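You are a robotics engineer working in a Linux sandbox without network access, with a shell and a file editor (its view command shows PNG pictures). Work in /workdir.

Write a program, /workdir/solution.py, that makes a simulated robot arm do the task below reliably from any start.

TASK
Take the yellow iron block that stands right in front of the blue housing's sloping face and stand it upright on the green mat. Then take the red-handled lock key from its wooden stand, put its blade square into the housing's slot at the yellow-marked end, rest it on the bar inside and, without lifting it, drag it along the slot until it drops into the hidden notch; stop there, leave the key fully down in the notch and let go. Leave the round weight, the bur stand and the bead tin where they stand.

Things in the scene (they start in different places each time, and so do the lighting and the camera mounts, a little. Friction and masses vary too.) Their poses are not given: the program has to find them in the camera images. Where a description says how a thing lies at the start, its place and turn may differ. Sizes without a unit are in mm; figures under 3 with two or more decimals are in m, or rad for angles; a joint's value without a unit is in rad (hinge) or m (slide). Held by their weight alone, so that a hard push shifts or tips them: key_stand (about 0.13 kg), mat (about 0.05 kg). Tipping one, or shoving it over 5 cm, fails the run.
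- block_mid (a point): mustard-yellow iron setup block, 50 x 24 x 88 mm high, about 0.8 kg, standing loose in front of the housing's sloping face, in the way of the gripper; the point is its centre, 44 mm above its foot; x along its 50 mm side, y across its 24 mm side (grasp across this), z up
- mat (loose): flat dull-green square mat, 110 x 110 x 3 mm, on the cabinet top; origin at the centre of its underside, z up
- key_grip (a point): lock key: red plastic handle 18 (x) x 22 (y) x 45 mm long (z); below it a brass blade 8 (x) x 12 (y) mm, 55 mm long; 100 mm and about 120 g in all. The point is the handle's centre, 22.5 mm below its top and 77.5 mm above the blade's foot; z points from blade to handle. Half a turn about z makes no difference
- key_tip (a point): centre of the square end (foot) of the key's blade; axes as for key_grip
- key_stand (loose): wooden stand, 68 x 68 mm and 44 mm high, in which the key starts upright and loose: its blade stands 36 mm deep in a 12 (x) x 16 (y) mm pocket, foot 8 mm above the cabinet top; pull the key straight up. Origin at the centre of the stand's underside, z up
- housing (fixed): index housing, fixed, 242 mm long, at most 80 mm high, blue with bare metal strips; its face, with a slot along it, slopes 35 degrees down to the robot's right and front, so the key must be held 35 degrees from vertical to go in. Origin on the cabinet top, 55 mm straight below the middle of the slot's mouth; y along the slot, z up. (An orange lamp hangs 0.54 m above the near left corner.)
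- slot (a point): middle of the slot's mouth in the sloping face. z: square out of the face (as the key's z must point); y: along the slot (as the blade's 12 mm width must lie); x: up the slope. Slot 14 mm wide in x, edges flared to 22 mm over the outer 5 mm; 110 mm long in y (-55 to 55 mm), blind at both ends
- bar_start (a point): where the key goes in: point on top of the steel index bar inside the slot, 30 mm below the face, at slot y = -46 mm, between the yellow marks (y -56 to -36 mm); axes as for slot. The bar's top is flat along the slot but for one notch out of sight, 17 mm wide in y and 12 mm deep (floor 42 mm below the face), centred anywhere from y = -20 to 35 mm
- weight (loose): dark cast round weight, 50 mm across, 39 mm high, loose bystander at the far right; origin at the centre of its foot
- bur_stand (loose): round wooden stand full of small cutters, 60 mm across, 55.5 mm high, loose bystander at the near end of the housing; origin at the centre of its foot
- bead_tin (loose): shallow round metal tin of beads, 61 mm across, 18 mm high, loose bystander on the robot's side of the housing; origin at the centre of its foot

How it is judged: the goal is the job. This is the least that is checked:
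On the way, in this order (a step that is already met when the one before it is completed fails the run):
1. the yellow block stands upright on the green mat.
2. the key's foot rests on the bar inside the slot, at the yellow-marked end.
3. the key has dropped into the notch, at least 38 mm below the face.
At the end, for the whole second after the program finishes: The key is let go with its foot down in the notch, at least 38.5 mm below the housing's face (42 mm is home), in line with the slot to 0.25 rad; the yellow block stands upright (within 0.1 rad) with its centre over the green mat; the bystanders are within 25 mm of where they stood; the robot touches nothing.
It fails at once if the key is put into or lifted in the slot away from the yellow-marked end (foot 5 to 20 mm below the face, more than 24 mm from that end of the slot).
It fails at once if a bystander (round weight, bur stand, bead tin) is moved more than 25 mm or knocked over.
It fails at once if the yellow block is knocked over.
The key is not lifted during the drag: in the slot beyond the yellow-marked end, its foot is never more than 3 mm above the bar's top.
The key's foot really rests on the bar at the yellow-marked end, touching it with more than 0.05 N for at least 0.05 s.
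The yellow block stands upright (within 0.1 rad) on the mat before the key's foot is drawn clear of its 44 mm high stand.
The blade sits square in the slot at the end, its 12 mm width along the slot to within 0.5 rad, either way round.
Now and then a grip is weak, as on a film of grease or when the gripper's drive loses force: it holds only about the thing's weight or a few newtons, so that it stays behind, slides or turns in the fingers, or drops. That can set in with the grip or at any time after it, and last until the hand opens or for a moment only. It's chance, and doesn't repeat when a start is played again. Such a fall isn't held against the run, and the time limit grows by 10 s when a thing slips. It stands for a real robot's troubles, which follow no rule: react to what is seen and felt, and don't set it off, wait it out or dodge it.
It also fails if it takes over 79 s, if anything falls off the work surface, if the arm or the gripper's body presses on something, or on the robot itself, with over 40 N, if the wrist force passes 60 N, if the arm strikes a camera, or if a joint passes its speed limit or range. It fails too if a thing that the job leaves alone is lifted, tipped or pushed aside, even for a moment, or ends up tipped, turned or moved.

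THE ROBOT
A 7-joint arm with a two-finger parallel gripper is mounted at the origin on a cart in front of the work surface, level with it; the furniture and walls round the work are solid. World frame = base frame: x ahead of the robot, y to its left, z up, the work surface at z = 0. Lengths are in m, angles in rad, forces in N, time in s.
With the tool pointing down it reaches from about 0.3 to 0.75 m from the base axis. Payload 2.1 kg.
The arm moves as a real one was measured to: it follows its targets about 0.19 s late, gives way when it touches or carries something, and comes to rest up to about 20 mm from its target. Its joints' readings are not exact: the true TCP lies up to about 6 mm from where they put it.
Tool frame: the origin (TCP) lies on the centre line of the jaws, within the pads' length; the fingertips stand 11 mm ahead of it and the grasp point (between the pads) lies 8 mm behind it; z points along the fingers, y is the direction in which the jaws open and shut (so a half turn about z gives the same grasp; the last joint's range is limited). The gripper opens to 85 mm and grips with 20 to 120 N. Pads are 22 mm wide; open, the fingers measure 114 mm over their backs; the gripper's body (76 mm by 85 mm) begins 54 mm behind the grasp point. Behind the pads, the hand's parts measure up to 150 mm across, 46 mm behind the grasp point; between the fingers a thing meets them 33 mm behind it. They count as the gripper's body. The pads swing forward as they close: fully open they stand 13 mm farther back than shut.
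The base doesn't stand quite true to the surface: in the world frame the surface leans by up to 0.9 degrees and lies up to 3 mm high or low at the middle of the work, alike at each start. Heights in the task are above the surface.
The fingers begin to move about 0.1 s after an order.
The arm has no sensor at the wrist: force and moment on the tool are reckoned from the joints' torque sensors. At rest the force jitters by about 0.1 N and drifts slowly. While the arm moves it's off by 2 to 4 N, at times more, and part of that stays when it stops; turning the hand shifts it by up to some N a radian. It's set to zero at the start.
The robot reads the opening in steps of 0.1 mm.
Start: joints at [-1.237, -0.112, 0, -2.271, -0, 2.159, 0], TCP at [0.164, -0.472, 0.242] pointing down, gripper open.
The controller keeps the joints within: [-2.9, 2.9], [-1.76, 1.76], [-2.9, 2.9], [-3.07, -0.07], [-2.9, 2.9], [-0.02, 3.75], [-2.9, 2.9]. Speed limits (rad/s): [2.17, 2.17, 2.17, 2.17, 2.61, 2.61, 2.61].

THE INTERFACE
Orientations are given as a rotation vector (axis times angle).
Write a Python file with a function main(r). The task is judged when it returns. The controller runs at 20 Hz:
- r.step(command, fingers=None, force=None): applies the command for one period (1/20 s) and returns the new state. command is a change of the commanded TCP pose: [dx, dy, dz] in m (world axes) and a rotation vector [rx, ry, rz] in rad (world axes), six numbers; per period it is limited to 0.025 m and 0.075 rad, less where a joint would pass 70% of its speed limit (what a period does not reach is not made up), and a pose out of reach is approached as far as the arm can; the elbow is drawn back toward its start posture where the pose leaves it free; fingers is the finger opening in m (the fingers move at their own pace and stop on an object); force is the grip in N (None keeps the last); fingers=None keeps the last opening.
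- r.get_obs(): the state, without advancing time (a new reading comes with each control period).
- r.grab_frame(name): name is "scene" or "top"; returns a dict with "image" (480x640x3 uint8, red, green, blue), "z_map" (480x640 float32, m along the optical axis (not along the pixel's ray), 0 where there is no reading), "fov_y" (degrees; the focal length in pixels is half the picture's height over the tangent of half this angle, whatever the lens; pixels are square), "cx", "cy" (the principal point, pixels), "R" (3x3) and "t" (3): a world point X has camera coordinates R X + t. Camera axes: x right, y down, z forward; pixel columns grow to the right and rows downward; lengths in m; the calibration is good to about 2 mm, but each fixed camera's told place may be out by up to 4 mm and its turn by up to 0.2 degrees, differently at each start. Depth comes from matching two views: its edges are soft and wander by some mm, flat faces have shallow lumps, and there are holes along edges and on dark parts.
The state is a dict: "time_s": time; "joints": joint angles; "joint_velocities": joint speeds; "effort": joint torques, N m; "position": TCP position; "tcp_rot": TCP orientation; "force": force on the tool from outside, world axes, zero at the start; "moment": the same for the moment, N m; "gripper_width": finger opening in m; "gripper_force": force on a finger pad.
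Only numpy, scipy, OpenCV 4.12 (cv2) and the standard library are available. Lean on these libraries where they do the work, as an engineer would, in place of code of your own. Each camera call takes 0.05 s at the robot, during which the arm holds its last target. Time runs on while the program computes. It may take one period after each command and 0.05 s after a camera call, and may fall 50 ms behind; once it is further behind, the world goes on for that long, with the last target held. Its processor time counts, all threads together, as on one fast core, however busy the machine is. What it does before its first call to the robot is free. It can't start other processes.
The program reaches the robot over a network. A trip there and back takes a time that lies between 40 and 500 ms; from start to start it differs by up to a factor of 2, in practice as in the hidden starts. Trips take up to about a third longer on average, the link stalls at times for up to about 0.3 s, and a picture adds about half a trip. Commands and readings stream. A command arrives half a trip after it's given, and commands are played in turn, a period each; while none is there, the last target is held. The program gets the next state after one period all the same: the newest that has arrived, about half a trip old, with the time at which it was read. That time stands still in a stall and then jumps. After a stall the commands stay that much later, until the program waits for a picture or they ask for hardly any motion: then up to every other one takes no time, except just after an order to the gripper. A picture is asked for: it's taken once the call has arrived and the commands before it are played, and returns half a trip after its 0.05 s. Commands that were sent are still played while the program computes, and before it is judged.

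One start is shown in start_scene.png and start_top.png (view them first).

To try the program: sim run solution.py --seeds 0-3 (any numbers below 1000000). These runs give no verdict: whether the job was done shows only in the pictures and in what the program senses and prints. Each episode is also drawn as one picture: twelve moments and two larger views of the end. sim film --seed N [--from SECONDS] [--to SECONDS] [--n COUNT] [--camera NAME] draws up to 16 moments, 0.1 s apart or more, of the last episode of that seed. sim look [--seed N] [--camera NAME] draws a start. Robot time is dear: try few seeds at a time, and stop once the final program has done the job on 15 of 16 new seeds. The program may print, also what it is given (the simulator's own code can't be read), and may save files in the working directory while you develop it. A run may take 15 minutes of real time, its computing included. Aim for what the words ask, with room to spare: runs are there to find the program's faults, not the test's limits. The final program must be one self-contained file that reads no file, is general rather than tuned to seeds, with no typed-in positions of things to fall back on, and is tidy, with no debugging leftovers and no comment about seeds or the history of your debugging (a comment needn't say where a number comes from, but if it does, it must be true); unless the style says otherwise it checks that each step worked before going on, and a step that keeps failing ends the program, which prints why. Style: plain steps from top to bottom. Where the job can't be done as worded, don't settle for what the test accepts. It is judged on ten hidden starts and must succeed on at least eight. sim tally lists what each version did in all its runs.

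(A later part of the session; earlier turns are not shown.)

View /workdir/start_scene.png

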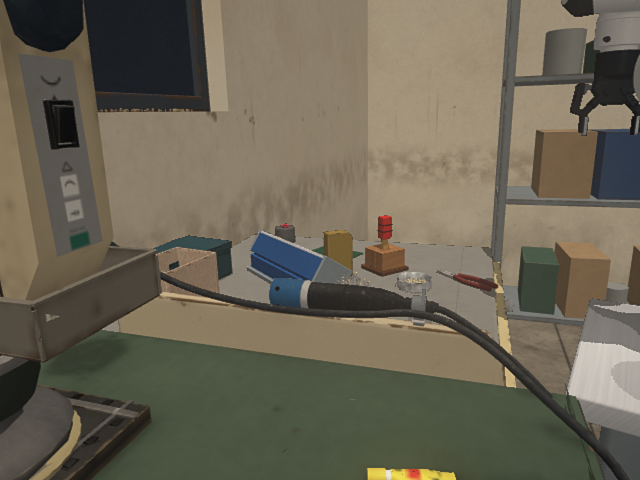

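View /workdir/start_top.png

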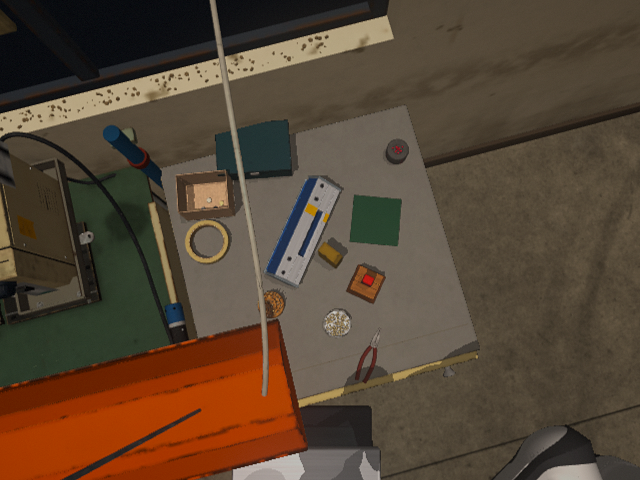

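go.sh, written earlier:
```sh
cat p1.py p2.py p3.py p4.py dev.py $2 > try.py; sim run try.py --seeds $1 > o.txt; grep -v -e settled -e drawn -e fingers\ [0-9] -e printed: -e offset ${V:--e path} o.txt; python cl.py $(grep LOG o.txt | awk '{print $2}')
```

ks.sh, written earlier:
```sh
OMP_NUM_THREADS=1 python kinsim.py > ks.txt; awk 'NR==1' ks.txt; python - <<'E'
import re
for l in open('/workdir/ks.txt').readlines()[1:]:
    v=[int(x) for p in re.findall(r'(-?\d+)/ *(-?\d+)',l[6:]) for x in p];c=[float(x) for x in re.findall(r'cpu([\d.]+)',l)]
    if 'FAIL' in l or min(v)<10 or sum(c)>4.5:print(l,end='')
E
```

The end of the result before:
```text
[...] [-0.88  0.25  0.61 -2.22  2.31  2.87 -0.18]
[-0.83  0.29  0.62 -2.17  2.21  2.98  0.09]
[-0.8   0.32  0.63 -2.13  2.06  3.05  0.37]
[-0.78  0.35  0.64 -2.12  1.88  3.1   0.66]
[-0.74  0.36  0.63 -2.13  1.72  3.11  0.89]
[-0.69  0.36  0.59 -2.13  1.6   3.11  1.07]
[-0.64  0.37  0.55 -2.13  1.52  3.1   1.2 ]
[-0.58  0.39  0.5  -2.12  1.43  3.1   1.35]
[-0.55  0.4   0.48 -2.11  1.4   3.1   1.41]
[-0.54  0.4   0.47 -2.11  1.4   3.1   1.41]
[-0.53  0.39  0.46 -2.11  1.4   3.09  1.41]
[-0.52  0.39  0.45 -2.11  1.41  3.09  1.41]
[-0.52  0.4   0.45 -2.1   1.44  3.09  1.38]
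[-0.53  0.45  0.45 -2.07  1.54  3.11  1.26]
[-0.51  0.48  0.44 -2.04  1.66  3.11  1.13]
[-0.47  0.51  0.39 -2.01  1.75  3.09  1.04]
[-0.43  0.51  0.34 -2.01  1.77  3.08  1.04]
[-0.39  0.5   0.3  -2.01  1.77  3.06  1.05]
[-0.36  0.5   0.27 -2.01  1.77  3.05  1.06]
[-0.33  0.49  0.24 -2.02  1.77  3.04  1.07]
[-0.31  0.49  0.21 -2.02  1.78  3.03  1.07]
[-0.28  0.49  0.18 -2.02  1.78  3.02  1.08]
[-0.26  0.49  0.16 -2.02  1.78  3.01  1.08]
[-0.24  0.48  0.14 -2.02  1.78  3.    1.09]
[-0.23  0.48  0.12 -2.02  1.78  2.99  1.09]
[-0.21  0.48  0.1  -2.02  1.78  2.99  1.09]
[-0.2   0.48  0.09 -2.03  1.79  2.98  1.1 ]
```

```bash
cd /workdir; wc -l p?.py dev.py; cat p1.py p2.py
```

```bash
cd /workdir; cat p3.py p4.py
```

```bash
cd /workdir; cat dev.py go.sh ks.sh kinsim.py b.py; sim tally
```

```text
  331 p1.py
  241 p2.py
  138 p3.py
  316 p4.py
    6 pl.py
   20 dev.py
 1052 total
"""Stand the yellow block on the mat, then put the lock key into the slot and drag it into the notch.

The lamp hangs in the forearm's way, so both things are gripped with the hand leaning to the robot's
right. The leans and the paths are chosen with a sphere model of the arm. Poses are 4 x 4 matrices.
"""
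import itertools
from types import SimpleNamespace

import cv2
import numpy as np
from scipy.optimize import least_squares
from scipy.spatial.transform import Rotation as Rot

MM = 1e-3
DT = 0.05
X, Y, Z = np.eye(3)


class Failed(Exception):
    """A step could not be completed."""


# ---------------------------------------------------------------- geometry

def pose(place=(0, 0, 0), turn=(0, 0, 0)):
    T = np.eye(4)
    T[:3, :3], T[:3, 3] = Rot.from_rotvec(turn).as_matrix(), place
    return T


def shifted(T, offset):
    """The pose moved by an offset in world axes."""
    return pose(offset) @ T


def apply(T, points):
    return points @ T[:3, :3].T + T[:3, 3]


def gap(A, B):
    """Shift and turn, in world axes, that lead from pose A to pose B."""
    turn = Rot.from_matrix(B[..., :3, :3] @ np.swapaxes(A[..., :3, :3], -1, -2)).as_rotvec()
    return np.concatenate([B[..., :3, 3] - A[..., :3, 3], turn], -1)


def moved(T, change):
    """The pose after one or many such shifts and turns."""
    out = np.zeros(change.shape[:-1] + (4, 4))
    turn = Rot.from_rotvec(change[..., 3:].reshape(-1, 3)).as_matrix().reshape(change.shape[:-1] + (3, 3))
    out[..., :3, :3], out[..., :3, 3], out[..., 3, 3] = turn @ T[:3, :3], T[:3, 3] + change[..., :3], 1
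    return out


def yaw_of(v):
    return np.arctan2(v[1], v[0])


def box(x, y, z):
    """Corners of a box, from its (low, high) extents in mm."""
    return np.array(list(itertools.product(x, y, z))) * MM


def box_distance(points, T, corners):
    local = (points - T[:3, 3]) @ T[:3, :3]
    beyond = np.maximum(corners.min(0) - local, local - corners.max(0))
    return np.linalg.norm(np.maximum(beyond, 0), axis=-1) + np.minimum(beyond.max(-1), 0)


# Shapes. The block, the key and the stand have their origin at the foot, the housing at the slot's mouth.
BLOCK = box((-25, 25), (-12, 12), (0, 88))
HANDLE = box((-9, 9), (-11, 11), (55, 100))
BLADE = box((-4, 4), (-6, 6), (0, 55))
STAND = np.vstack([box((-34, 34), (-34, 34), (0, 8)), box((-28, 28), (-28, 28), (8, 44))])
HOUSING = box((-23, 43), (-121, 121), (-60, 0))
MARKS = np.array([[26.0, -46, 0], [-16.5, -46, 0]]) * MM
RIDGE_X = 42.5 * MM
SLOPE = np.radians(35)
MOUTH_HEIGHT = 55 * MM
BAR_DEPTH, NOTCH_DEPTH = 30 * MM, 42 * MM
ENTRY_Y, LAST_Y = -44 * MM, 40 * MM
MAT_HEIGHT = 3 * MM
KEY_IN_STAND = pose(8 * MM * Z)
LAMP_HEIGHT = 0.54
LAMP = box((0, 176), (0, 500), (0, 90))


# ---------------------------------------------------------------- seeing

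class View:
    """One camera picture with its geometry and its colour masks; `offset` corrects the camera's told place."""

    def __init__(self, frame, offset=(0, 0, 0)):
        self.depth = frame["z_map"]
        self.R = np.asarray(frame["R"])
        self.t = frame["t"] - self.R @ offset
        self.focal = self.depth.shape[0] / 2 / np.tan(np.radians(frame["fov_y"]) / 2)
        self.centre = np.array([frame["cx"], frame["cy"]])
        self.eye = -self.R.T @ self.t
        # The grey cabinet top serves as the white balance.
        sample = np.argwhere(self.depth[::4, ::4] > 0)[:, ::-1] * 4
        cloud = self.points(sample)
        top = sample[over_work(cloud) & (abs(cloud[:, 2]) < 15 * MM)]
        grey = np.median(frame["image"][top[:, 1], top[:, 0]], axis=0)
        self.rgb = cv2.transform(frame["image"], np.diag(grey.min() / grey))
        h, s, v = cv2.split(cv2.cvtColor(self.rgb, cv2.COLOR_RGB2HSV))
        self.yellow = (h >= 16) & (h <= 38) & (s > 60) & (v > 10)
        self.brass = (h >= 12) & (h <= 32) & (s > 85) & (v > 30)
        self.red = ((h <= 4) | (h >= 170)) & (s > 130) & (v > 30)
        self.orange = ((h <= 19) | (h >= 170)) & (s > 80)
        self.green = (h >= 50) & (h <= 90) & (s > 60) & (v > 20)
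        self.blue = (h >= 98) & (h <= 122) & (s > 90)
        self.bright = v > 1.3 * grey.min()

    def project(self, points):
        c = points @ self.R.T + self.t
        return c[..., :2] / c[..., 2:] * self.focal + self.centre

    def rays(self, pixels):
        flat = (pixels - self.centre) / self.focal
        return np.concatenate([flat, np.ones_like(flat[..., :1])], -1) @ self.R

    def at_height(self, pixels, z):
        d = self.rays(pixels)
        return self.eye + d * (z - self.eye[2]) / d[..., 2:]

    def points(self, pixels):
        """World points of those pixels that have a depth reading."""
        z = self.depth[pixels[:, 1], pixels[:, 0]]
        return self.eye + self.rays(pixels[z > 0]) * z[z > 0, None]

    def heights(self):
        """Height of what each pixel sees; NaN without a reading."""
        rows, cols = np.indices(self.depth.shape)
        z = self.eye[2] + self.rays(np.stack([cols, rows], -1))[..., 2] * self.depth
        return np.where(self.depth > 0, z, np.nan)

    def outline(self, points, grow=0):
        """Mask of the convex outline of world points, grown by some pixels."""
        hull = cv2.convexHull(self.project(points).round().astype(np.int32))
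        mask = cv2.fillConvexPoly(np.zeros(self.depth.shape, np.uint8), hull, 1)
        return cv2.dilate(mask, np.ones((2 * grow + 1,) * 2, np.uint8)) > 0

    def blobs(self, mask, least, most=np.inf):
        """Pixels of each patch of the mask that lies on the work surface, largest first."""
        _, labels, stats, _ = cv2.connectedComponentsWithStats(mask.astype(np.uint8))
        found = []
        for i in 1 + np.argsort(-stats[1:, cv2.CC_STAT_AREA]):
            left, top, width, height, area = stats[i]
            if least <= area <= most:
                pixels = np.argwhere(labels[top:top + height, left:left + width] == i)[:, ::-1] + (left, top)
                cloud = self.points(pixels)
                if len(cloud) and over_work(np.median(cloud, axis=0)):
                    found.append(pixels)
        return found


def over_work(points):
    """Whether points are low over the surface, within reach and not far left of the lamp's end."""
    x, y, z = points.T
    return (abs(np.hypot(x, y) - 0.57) < 0.27) & (y < 0.15) & (z > -0.03) & (z < 0.13)


def cover(view, corners, pixels, blur=0.6):
    """How much of each pixel the outline of a convex body covers."""
    outline = view.project(corners)
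    hull = outline[cv2.convexHull(outline.astype(np.float32), returnPoints=False).ravel()]
    edges = np.roll(hull, -1, axis=0) - hull
    inward = edges[:, ::-1] * [-1, 1] / np.linalg.norm(edges, axis=1, keepdims=True)
    inside = (pixels @ inward.T - (hull * inward).sum(1)).min(1)
    return 0.5 + 0.5 * np.tanh(inside / blur)


def fit_outline(view, blob, corners, z, yaws):
    """Pose and misfit of a body resting at height z whose outline matches a blob's."""
    low, high = blob.min(0) - 5, blob.max(0) + 6
    pixels = np.mgrid[low[0]:high[0], low[1]:high[1]].reshape(2, -1).T
    seen = np.zeros((high - low)[::-1], np.uint8)
    seen = cv2.fillConvexPoly(seen, cv2.convexHull((blob - low).astype(np.int32)), 1).T.ravel()

    def misfit(p):
        return cover(view, apply(pose([p[0], p[1], z], p[2] * Z), corners), pixels) - seen

    start = view.at_height(blob.mean(0), z + corners[:, 2].mean())
    fits = [least_squares(misfit, [*start[:2], yaw], x_scale=[MM, MM, 0.05], max_nfev=12) for yaw in yaws]
    best = min(fits, key=lambda fit: fit.cost)
    return pose([*best.x[:2], z], best.x[2] * Z), 2 * best.cost / len(blob)


def find_slot(view):
    """Pose of the slot's mouth, from the two yellow marks and the face's upper edge."""
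    near_blue = cv2.dilate(view.blue.astype(np.uint8), np.ones((11, 11), np.uint8))
    vivid = view.yellow & (view.rgb[..., 2] < 0.4 * view.rgb[..., 0])
    marks = [b for b in view.blobs(vivid, 15, 170) if near_blue[b[:, 1], b[:, 0]].any()]
    heights = MOUTH_HEIGHT + MARKS[:, 0] * np.sin(SLOPE)
    for pair in itertools.combinations(marks, 2):
        spots = np.array([view.at_height(b.mean(0), z) for b, z in zip(pair, heights)])
        if abs(np.linalg.norm(spots[0] - spots[1]) - np.ptp(MARKS[:, 0])) < 6 * MM:
            break
    else:
        raise Failed("the housing's yellow marks are not in sight")

    def slot_at(yaw):
        T = pose(turn=(yaw - np.pi / 2) * Z) @ pose(turn=-SLOPE * Y)
        return shifted(T, (spots - apply(T, MARKS)).mean(0))

    slot = slot_at(yaw_of(spots[0] - spots[1]) + np.pi / 2)
    y, x = np.meshgrid(np.arange(-105, 106, 3) * MM, RIDGE_X + np.arange(-12, 12.1, 0.5) * MM, indexing="ij")
    for _ in range(3):
        grid = apply(slot, np.stack([x, y, 0 * x], -1))
        red, _, blue = cv2.split(cv2.remap(view.rgb, view.project(grid).astype(np.float32), None, cv2.INTER_LINEAR))
        red = red.astype(float)
        rows = np.flatnonzero((blue[:, -1] > red[:, -1] + 20) & (red[:, 0] > red[:, -1] + 40))
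        if len(rows) < 20:
            raise Failed("the housing's upper edge is not in sight")
        edge = grid[rows, (red[rows, :-4] - red[rows, 4:]).argmax(1) + 2]
        line = cv2.fitLine((edge[:, :2] / MM).astype(np.float32), cv2.DIST_HUBER, 0, 0.01, 0.001).ravel()[:2]
        slot = slot_at(yaw_of(line * np.sign(line @ slot[:2, 1])))
    return slot


def find_mat(view):
    for blob in view.blobs(view.green, 1500):
        middle, sides, angle = cv2.minAreaRect((view.at_height(blob, MAT_HEIGHT)[:, :2] / MM).astype(np.float32))
        if 95 < min(sides) and max(sides) < 125:
            return pose([middle[0] * MM, middle[1] * MM, MAT_HEIGHT], np.radians(angle) * Z)
    raise Failed("the green mat is not in sight")


def find_block(view, slot):
    """Pose of the upright block, its x pointing toward the robot's left."""
    face = view.outline(apply(slot, HOUSING * [1, 1, 0]))
    for blob in view.blobs(view.yellow & ~face, 200, 650):
        block, misfit = fit_outline(view, blob, BLOCK, 0.0, np.arange(3) * np.pi / 3)
        if misfit < 0.12:
            return block if block[1, 0] > 0 else block @ pose(turn=np.pi * Z)
    raise Failed("no upright yellow block is in sight")


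def find_stand(view):
    """Pose of the stand with the key in it; of its four ways round, the one whose x points ahead."""
    for blob in view.blobs(view.orange, 600, 1400):
        stand, misfit = fit_outline(view, blob, STAND, 0.0, [-0.4, 0.4])
        if misfit < 0.08 and view.red[blob[:, 1], blob[:, 0]].sum() > 50:
            return stand @ pose(turn=-np.round(yaw_of(stand[:, 0]) / (np.pi / 2)) * np.pi / 2 * Z)
    raise Failed("the key is not in sight in its stand")


def find_lamp(view):
    """Pose of the lamp's near right lower corner, with y along the lamp."""
    high = cv2.dilate((view.orange & (view.heights() > LAMP_HEIGHT)).astype(np.uint8), np.ones((7, 7), np.uint8))
    _, labels, stats, _ = cv2.connectedComponentsWithStats(high & view.orange)
    if len(stats) < 2 or stats[1:, cv2.CC_STAT_AREA].max() < 5000:
        raise Failed("the lamp is not in sight")
    rim = view.at_height(np.argwhere(labels == 1 + stats[1:, cv2.CC_STAT_AREA].argmax())[:, ::-1], LAMP_HEIGHT)
    angle = cv2.minAreaRect((rim[:, :2] / MM).astype(np.float32))[2]
    axes = pose(turn=np.radians((angle + 45) % 90 - 45) * Z)
    return axes @ pose((rim @ axes[:3, :3]).min(0))


def find_clutter(view, known):
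    """Boxes round everything else on the surface that is high, bright or red."""
    heights = view.heights()
    mask = (heights > 25 * MM) & (heights < 0.13) | view.bright & ~view.yellow | view.red
    for T, corners in known:
        mask &= ~view.outline(apply(T, corners), grow=6)
    mask = cv2.morphologyEx(mask.astype(np.uint8), cv2.MORPH_CLOSE, np.ones((7, 7), np.uint8))
    clutter = []
    for blob in view.blobs(mask, 60, 1500):
        top = np.clip(np.percentile(view.points(blob)[:, 2], 75) + 10 * MM, 20 * MM, 60 * MM)
        (x, y), (a, b), angle = cv2.minAreaRect((view.at_height(blob, top / 2)[:, :2] / MM).astype(np.float32))
        corners = box((-a / 2, a / 2), (-b / 2, b / 2), (0, top / MM))
        clutter.append((pose([x * MM, y * MM, 0], np.radians(angle) * Z), corners))
    return clutter


def window(view, points, grow):
    """The pixels in and around the outline of world points."""
    return np.argwhere(view.outline(points, grow))[:, ::-1]


def camera_offset(view, key):
    """The correction to a camera's place that makes it see the key's handle at the given pose."""
    handle = apply(key, HANDLE)
    pixels = window(view, handle, 12)
    seen = view.red[pixels[:, 1], pixels[:, 0]]
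    if seen.sum() < 80:
        raise Failed("the scene camera does not see the key")
    shift = np.zeros(2)
    for blur in (3, 0.6):
        shift = least_squares(lambda p: cover(view, handle + p @ view.R[:2], pixels, blur) - seen, shift, x_scale=MM).x
    return -shift @ view.R[:2]


def locate_key(views, expected, things):
    """The key's pose near an expected one, or None. It may have slid, or turned about its y.

    The fingers hide part of the handle, so a pixel that is not red counts for little. The blade is
    not looked for where other things are, since they may hide it or be of its colour.
    """
    parts = []
    for view in views:
        pixels = window(view, apply(expected, HANDLE), 16)
        seen = view.red[pixels[:, 1], pixels[:, 0]]
        parts.append((view, HANDLE, pixels, seen, np.where(seen, 1, 0.25)))
        pixels = window(view, apply(expected, box((-45, 25), (-6, 6), (-15, 55))), 6)
        unclear = np.any([view.outline(apply(*thing), 2) for thing in things], axis=0)
        pixels = pixels[~unclear[pixels[:, 1], pixels[:, 0]]]
        seen = view.brass[pixels[:, 1], pixels[:, 0]]
        parts.append((view, BLADE, pixels, seen, np.where(seen, 1, 0.6)))
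    if sum(seen.sum() for _, _, _, seen, _ in parts[::2]) < 40:
        return None

    def key_at(p):
        return expected @ pose(p[:3] + 0.08 * Z, [p[3], p[4], 0]) @ pose(-0.08 * Z)

    def misfit(p, blur):
        T = key_at(p)
        return np.concatenate([weight * (cover(view, apply(T, shape), pixels, blur) - seen)
                               for view, shape, pixels, seen, weight in parts] + [p * [40, 40, 40, 30, 1]])

    def refine(p, blur):
        return least_squares(misfit, p, x_scale=[MM, MM, MM, 0.02, 0.02], args=(blur,), max_nfev=10)

    fit = min((refine(refine([0, 0, 0, 0, turn], 2.5).x, 0.6) for turn in (0, 0.4)), key=lambda f: f.cost)
    key = key_at(fit.x)
    explained = np.concatenate([cover(view, apply(key, shape), pixels[seen]) for view, shape, pixels, seen, _ in parts[::2]])
    log('key fit', (fit.x[:3] / MM).round(1), fit.x[3:].round(3), [int(p[3].sum()) for p in parts], explained.mean().round(2))
    note(fits=(views, key))
    return key if explained.mean() > 0.6 else None


# ---------------------------------------------------------------- planning

# Each joint's frame in the one before it (modified Denavit-Hartenberg: a, alpha, d).
LINKS = [pose(a * X, np.radians(alpha) * X) @ pose(d * Z) for a, alpha, d in [
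    (0, 0, 0.333), (0, -90, 0), (0, 90, 0.316), (0.0825, 90, 0), (-0.0825, -90, 0.384), (0, 90, 0), (0.088, 90, 0)]]
TCP = pose(0.2694 * Z)
START_JOINTS = np.array([-1.237, -0.112, 0, -2.271, 0, 2.159, 0])
JOINT_LOW = np.array([-2.9, -1.76, -2.9, -3.07, -2.9, -0.02, -2.9])
JOINT_HIGH = np.array([2.9, 1.76, 2.9, -0.6, 2.9, 3.75, 2.9])
ELBOW_PULL = 0.028 * np.array([0, 1, 1, 1, 1, 1, 0])  # the controller's pull to the start posture, per period

# Spheres (x, y, z, radius in mm) round the arm's links, by link index, and round the hand, in the tool frame.
ARM_SPHERES = {link: np.array(spheres) * MM for link, spheres in {
    2: [(0, 0, -80, 60), (82, 56, 0, 58), (82, 20, 0, 55)],
    3: [(0, 0, 20, 55), (-82, 110, 0, 58), (-80, 70, 0, 57), (-40, 35, 25, 55)],
    4: [(0, 0, -230, 58), (0, 25, -190, 58), (0, 55, -150, 45), (0, 70, -110, 39), (0, 80, -60, 39), (0, 80, 0, 52)],
    5: [(0, 0, 0, 54), (88, 35, 0, 48), (88, -10, 0, 48)]}.items()}
HAND_SPHERES = np.array(
    [(0, 0, -220, 47), (0, 0, -185, 47), (42, 42, -185, 28), (0, 0, -150, 41), (0, 0, -122, 41), (0, 0, -95, 40)]
    + [(0, side * y, z, r) for side in (-1, 1) for y, z, r in [(45, -80, 22), (50, -54, 22), (40, -27, 15), (37, -2, 14)]]) * MM
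BLOCK_SPHERES = np.array([(x, 0, z, 14) for x in (-14, 0, 14) for z in (14, 36, 58, 76)]) * MM
KEY_SPHERES = np.array([(0, 0, 7, 7), (0, 0, 25, 7), (0, 0, 43, 7), (0, 0, 66, 14), (0, 0, 88, 14)]) * MM

BLOCK_APPROACH = 45 * MM  # height above the grip at which the open hand arrives
KEY_LIFT = 52 * MM        # likewise; it also draws the blade clear of the stand
HOVER = 25 * MM           # the key's foot over the face while the cameras measure it
TOO_TIGHT = -12 * MM      # an overlap of the model, which errs on the large side, that rules a path out


def link_frames(q):
    T, frames = np.eye(4), []
    for link, angle in zip(LINKS, q.T):
        spin = np.tile(np.eye(4), (len(q), 1, 1))
        spin[:, 0, 0] = spin[:, 1, 1] = np.cos(angle)
        spin[:, 1, 0], spin[:, 0, 1] = np.sin(angle), -np.sin(angle)
        T = T @ link @ spin
        frames.append(T)
    return np.stack(frames, 1)


def jacobian(frames, tip):
    axes = frames[..., :3, 2]
    return np.swapaxes(np.concatenate([np.cross(axes, tip[..., None, :3, 3] - frames[..., :3, 3]), axes], -1), -1, -2)


def joint_step(q, hands, periods):
    """The controller's step toward each hand pose, with the elbow's drift over some periods."""
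    frames = link_frames(q)
    tcp = frames[:, 6] @ TCP
    J = jacobian(frames, tcp)
    Jt, pull = J.transpose(0, 2, 1), (periods * ELBOW_PULL * (START_JOINTS - q))[..., None]
    step = (pull + Jt @ np.linalg.solve(J @ Jt + 1e-5 * np.eye(6), gap(tcp, hands)[..., None] - J @ pull))[..., 0]
    return q + step / np.maximum(1, abs(step).max(1, keepdims=True) / 0.5)


def joints_at(hands):
    """The joints soon after the arm reaches each hand pose, and some seconds later, as the elbow drifts."""
    q = np.tile([-0.6, 0.3, 0.2, -2.1, 0.4, 2.3, 0.0], (len(hands), 1))
    q[:, 6] = (np.pi / 2 - 0.5 - np.arctan2(hands[:, 1, 1], hands[:, 0, 1])) % (2 * np.pi) - np.pi
    stages = []
    for periods in [0, 0, 0, 0, 20, 20, 15, 0], [20, 20, 20, 20, 0]:
        for n in periods:
            q = joint_step(q, hands, n)
        q[:, 6] = (q[:, 6] + np.pi) % (2 * np.pi) - np.pi
        stages.append(q)
    return stages


def placed(spheres, frames):
    """Centres and radii of spheres fixed in each of many frames."""
    return spheres[:, :3] @ frames[:, :3, :3].transpose(0, 2, 1) + frames[:, None, :3, 3], spheres[:, 3]


def clearance(spheres, frames, things):
    """Least distance from the spheres in each frame to the things."""
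    centres, radii = placed(spheres, frames)
    return np.min([box_distance(centres, *thing) - radii for thing in things], axis=(0, 2))


def lamp_room(frames, lamp):
    return np.min([clearance(spheres, frames[:, link], [(lamp, LAMP)]) for link, spheres in ARM_SPHERES.items()], axis=0)


def room(hands, q, lamp, things):
    """Clearance of the arm and the hand at each pose; negative also at a joint's limit or out of reach."""
    frames = link_frames(q)
    centres, radii = placed(HAND_SPHERES, hands)
    return np.min([
        lamp_room(frames, lamp), clearance(ARM_SPHERES[5], frames[:, 5], things), clearance(HAND_SPHERES, hands, things),
        (centres[..., 2] - radii).min(1) + 15 * MM,
        0.15 * (np.minimum(q - JOINT_LOW, JOINT_HIGH - q).min(1) - 0.1),
        0.08 - 8 * np.linalg.norm(gap(frames[:, 6] @ TCP, hands), axis=1)], axis=0)


def room_at(hands, lamp, things):
    """Clearance while the arm stays at each hand pose, and the last joint's angle there."""
    flat, shape = hands.reshape(-1, 4, 4), hands.shape[:-2]
    stages = joints_at(flat)
    return np.min([room(flat, q, lamp, things) for q in stages], axis=0).reshape(shape), stages[0][:, 6].reshape(shape)


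def risk(least):
    """The cost of a clearance: 1 at 10 mm, falling off quickly with more room."""
    return np.exp(np.minimum((10 * MM - least) / (6 * MM), 50))


def grip_pose(x, z, pitch, flip):
    """The hand's pose in a thing's frame: grasp point at (x, 0, z) mm, jaws along y, leaning toward -x."""
    return pose(np.array([x, 0, z]) * MM, -pitch * Y) @ pose(turn=np.pi * X) @ pose(8 * MM * Z, flip * np.pi * Z)


def grips(thing, x, z, pitches, most_skew):
    """Ways to grip an upright thing: its pose as gripped, the hand's pose in it, and a cost.

    The thing may be taken either way round, and a little askew, as the closing jaws turn it square.
    """
    return [(thing @ pose(turn=(way + skew) * Z), grip_pose(x, z, pitch, flip), 0.5 * pitch + 1.5 * abs(skew))
            for pitch in np.radians(pitches) for way in (0, np.pi) for flip in (0, 1)
            for skew in np.linspace(-most_skew, most_skew, 5)]


def key_grips(key, slot, q, lamp, things):
    """Grips on the key, best first for room at the stand and along the slot, with the hand's poses there."""
    in_slot = [slot @ pose(p) for p in [(0, ENTRY_Y, HOVER), (0, ENTRY_Y, -BAR_DEPTH),
                                        (0, 0, -NOTCH_DEPTH), (0, LAST_Y, -NOTCH_DEPTH)]]
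    options = grips(key, 0, 82, range(0, 56, 5), 0.3)
    hands = np.array([[T @ grip for T in [k, shifted(k, KEY_LIFT * Z), *in_slot]] for k, grip, _ in options])
    least, twist = room_at(hands, lamp, things)
    turning = abs(twist[:, 1] - q[6]) + 2 * abs(twist[:, 2] - twist[:, 1])
    costs = risk(least[:, 2:]).mean(1) + [o[2] for o in options] + 0.03 * turning
    order = np.argsort(costs + risk(least[:, :2].max(1)) / 2)
    return [SimpleNamespace(grip=options[i][1], hands=hands[i], cost=costs[i], i=i, least=least[i]) for i in order]


def stay(above, at):
    """The hand's poses during a pick, with about how many seconds each takes."""
    return [(above, 0.7), (at, 0.8), (at, 0.8), (at, 0.8), (above, 1.0), (above, 0.3)]


def best_rehearsed(options, rehearse):
    """The best of the leading grips. Where the elbow goes depends on the way there, so that is tried out too."""
    best, least_cost = None, np.inf
    for option in options[:24]:
        if option.cost < least_cost - 0.5:
            cost = option.cost + rehearse(option, least_cost - option.cost)
            if cost < least_cost:
                best, least_cost = option, cost
    log('grip', best.i // 20 * 5, best.i % 20 // 5, best.i % 5, (best.least / MM).round(), round(least_cost, 2))
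    return best


def plan_key(hand, q, key, slot, lamp, things):
    """The grip on the key, with the hand's poses at the stand and along the slot."""

    def rehearse(option, worthwhile):
        down, up, hover = option.hands[:3]
        there = plan_path(hand, up, q, lamp, things + [(key, HANDLE)], then=stay(up, down))
        cost = there.cost + risk(clearance(HAND_SPHERES, down[None], things)[0]) / 2
        if cost > worthwhile:
            return cost
        return cost + plan_path(up, hover, there.q, lamp, things, (KEY_SPHERES, np.linalg.inv(option.grip))).cost / 2

    return best_rehearsed(key_grips(key, slot, q, lamp, things), rehearse)


def plan_block(hand, q, block, mat, lamp, things, later_hands):
    """The block's pose as gripped, the grip, and a place on the mat clear of the hand's poses in later steps."""
    options = grips(block, -8, 73, range(30, 86, 5), 0.4)
    hands = np.array([[shifted(b, up * Z) @ grip for up in (0, BLOCK_APPROACH)] for b, grip, _ in options])
    least, _ = room_at(hands, lamp, things)
    costs = risk(least.min(1)) + [o[2] for o in options]

    def rehearse(option, _):
        down, up = option.hands
        return plan_path(hand, up, q, lamp, things + [(block, BLOCK)], then=stay(up, down)).cost

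    best = best_rehearsed([SimpleNamespace(block=options[i][0], grip=options[i][1], hands=hands[i], cost=costs[i], i=i, least=least[i])
                           for i in np.argsort(costs)], rehearse)
    block, grip = best.block, best.grip

    spots = [(apply(mat, np.array([x, y, 0]) * MM), turn) for x in (-20, 0, 20) for y in (-20, 0, 20)
             for turn in np.radians(np.arange(-60, 61, 15))]
    places = np.array([pose(p, (yaw_of(block[:, 0]) + turn) * Z) for p, turn in spots])
    least = np.min([*room_at(np.array([places, shifted(places, BLOCK_APPROACH * Z)]) @ grip, lamp, things)[0],
                    clearance(BLOCK_SPHERES, places, things)], axis=0)
    later = np.array([clearance(HAND_SPHERES, later_hands, [(T, BLOCK)]) for T in places])
    effort = [2 * np.linalg.norm(p - mat[:3, 3]) + 0.05 * abs(turn) for p, turn in spots]
    best = np.argmin(risk(least) + 2 * risk(np.maximum(later, 0)).mean(1) + effort)
    log('place', np.degrees(spots[best][1]).round(), (least[best] / MM).round())
    return block, grip, places[best]


def plan_path(start, goal, q, lamp, things, load=None, then=(), rises=(0, 0.04, 0.1), speed=0.3):
    """The least bowed path with room: its poses, one per period, its cost and the clearance along it.

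    `load` holds the spheres round a thing that is carried and its pose in the tool frame.
    `then` lists poses and durations that follow, which must leave the arm clear of the lamp.
    """
    changes = [gap(start, goal)]
    angle = np.linalg.norm(changes[0][3:])
    if angle > 2:  # the last joint may have to go the long way round
        changes.append(changes[0] * np.repeat([1, 1 - 2 * np.pi / angle], 3))
    options = np.array([(change, [x, y, z, *(early * change[3:])]) for change in changes for z in rises
                        for x in (0, -0.05, 0.05) for y in (0, -0.03, -0.07, -0.12) for early in (0, -0.2, 0.2)])

    def along(option, share):
        return share[:, None] * option[..., :1, :] + (4 * share * (1 - share))[:, None] * option[..., 1:, :]

    shares = np.linspace(0, 1, 17)
    paths = moved(start, along(options, shares))
    joints = [np.tile(q, (len(paths), 1))]
    steps = gap(paths[:, :-1].reshape(-1, 4, 4), paths[:, 1:].reshape(-1, 4, 4)).reshape(len(paths), -1, 2, 3)
    seconds = (np.linalg.norm(steps, axis=3) / [speed, 1.25]).max(2)
    for i in range(1, len(shares)):
        joints.append(joint_step(joint_step(joints[-1], paths[:, i], seconds[:, i - 1, None] / DT), paths[:, i], 0))
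    joints, hands = np.stack(joints, 1), paths[:, 1:].reshape(-1, 4, 4)
    least = room(hands, joints[:, 1:].reshape(-1, 7), lamp, things)
    if load:
        least = np.minimum(least, clearance(load[0], hands @ load[1], things))
    least = least.reshape(seconds.shape)
    seconds = np.maximum(seconds, abs(np.diff(joints, axis=1)).max(2) / 1.25)
    cost = risk(least).mean(1) + 0.05 * seconds.sum(1) + np.linalg.norm(options[:, 1, :3], axis=1)
    for slowness in 1.6, 0.8:
        q = joints[:, -1]
        for hand, duration in then:
            for periods in slowness * duration / DT * np.array([0.5, 0.5, 0]):
                q = joint_step(q, hand, periods)
            cost += risk(lamp_room(link_frames(q), lamp)) / (2 * len(then))
    best = cost.argmin()
    log('path', options[best, 1, :3], (least[best, [0, 2, 5, 8, 11, 13, 15]] / MM).astype(int), int(least[best].min() / MM), seconds[best].sum().round(1))
    clock = np.r_[0, np.cumsum(seconds[best])]
    poses = moved(start, along(options[best], np.interp(eased(clock[-1]) * clock[-1], clock, shares)))
    return SimpleNamespace(poses=poses, cost=cost[best], room=least[best], q=q[best])


def eased(seconds, ramp=0.5):
    """Share of the way done after each period, for a move that would take some seconds at full speed."""
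    pace = np.convolve(np.ones(int(seconds / DT) + 1), np.hanning(int(ramp / DT) + 2)[1:-1])
    return np.cumsum(pace) / pace.sum()
```

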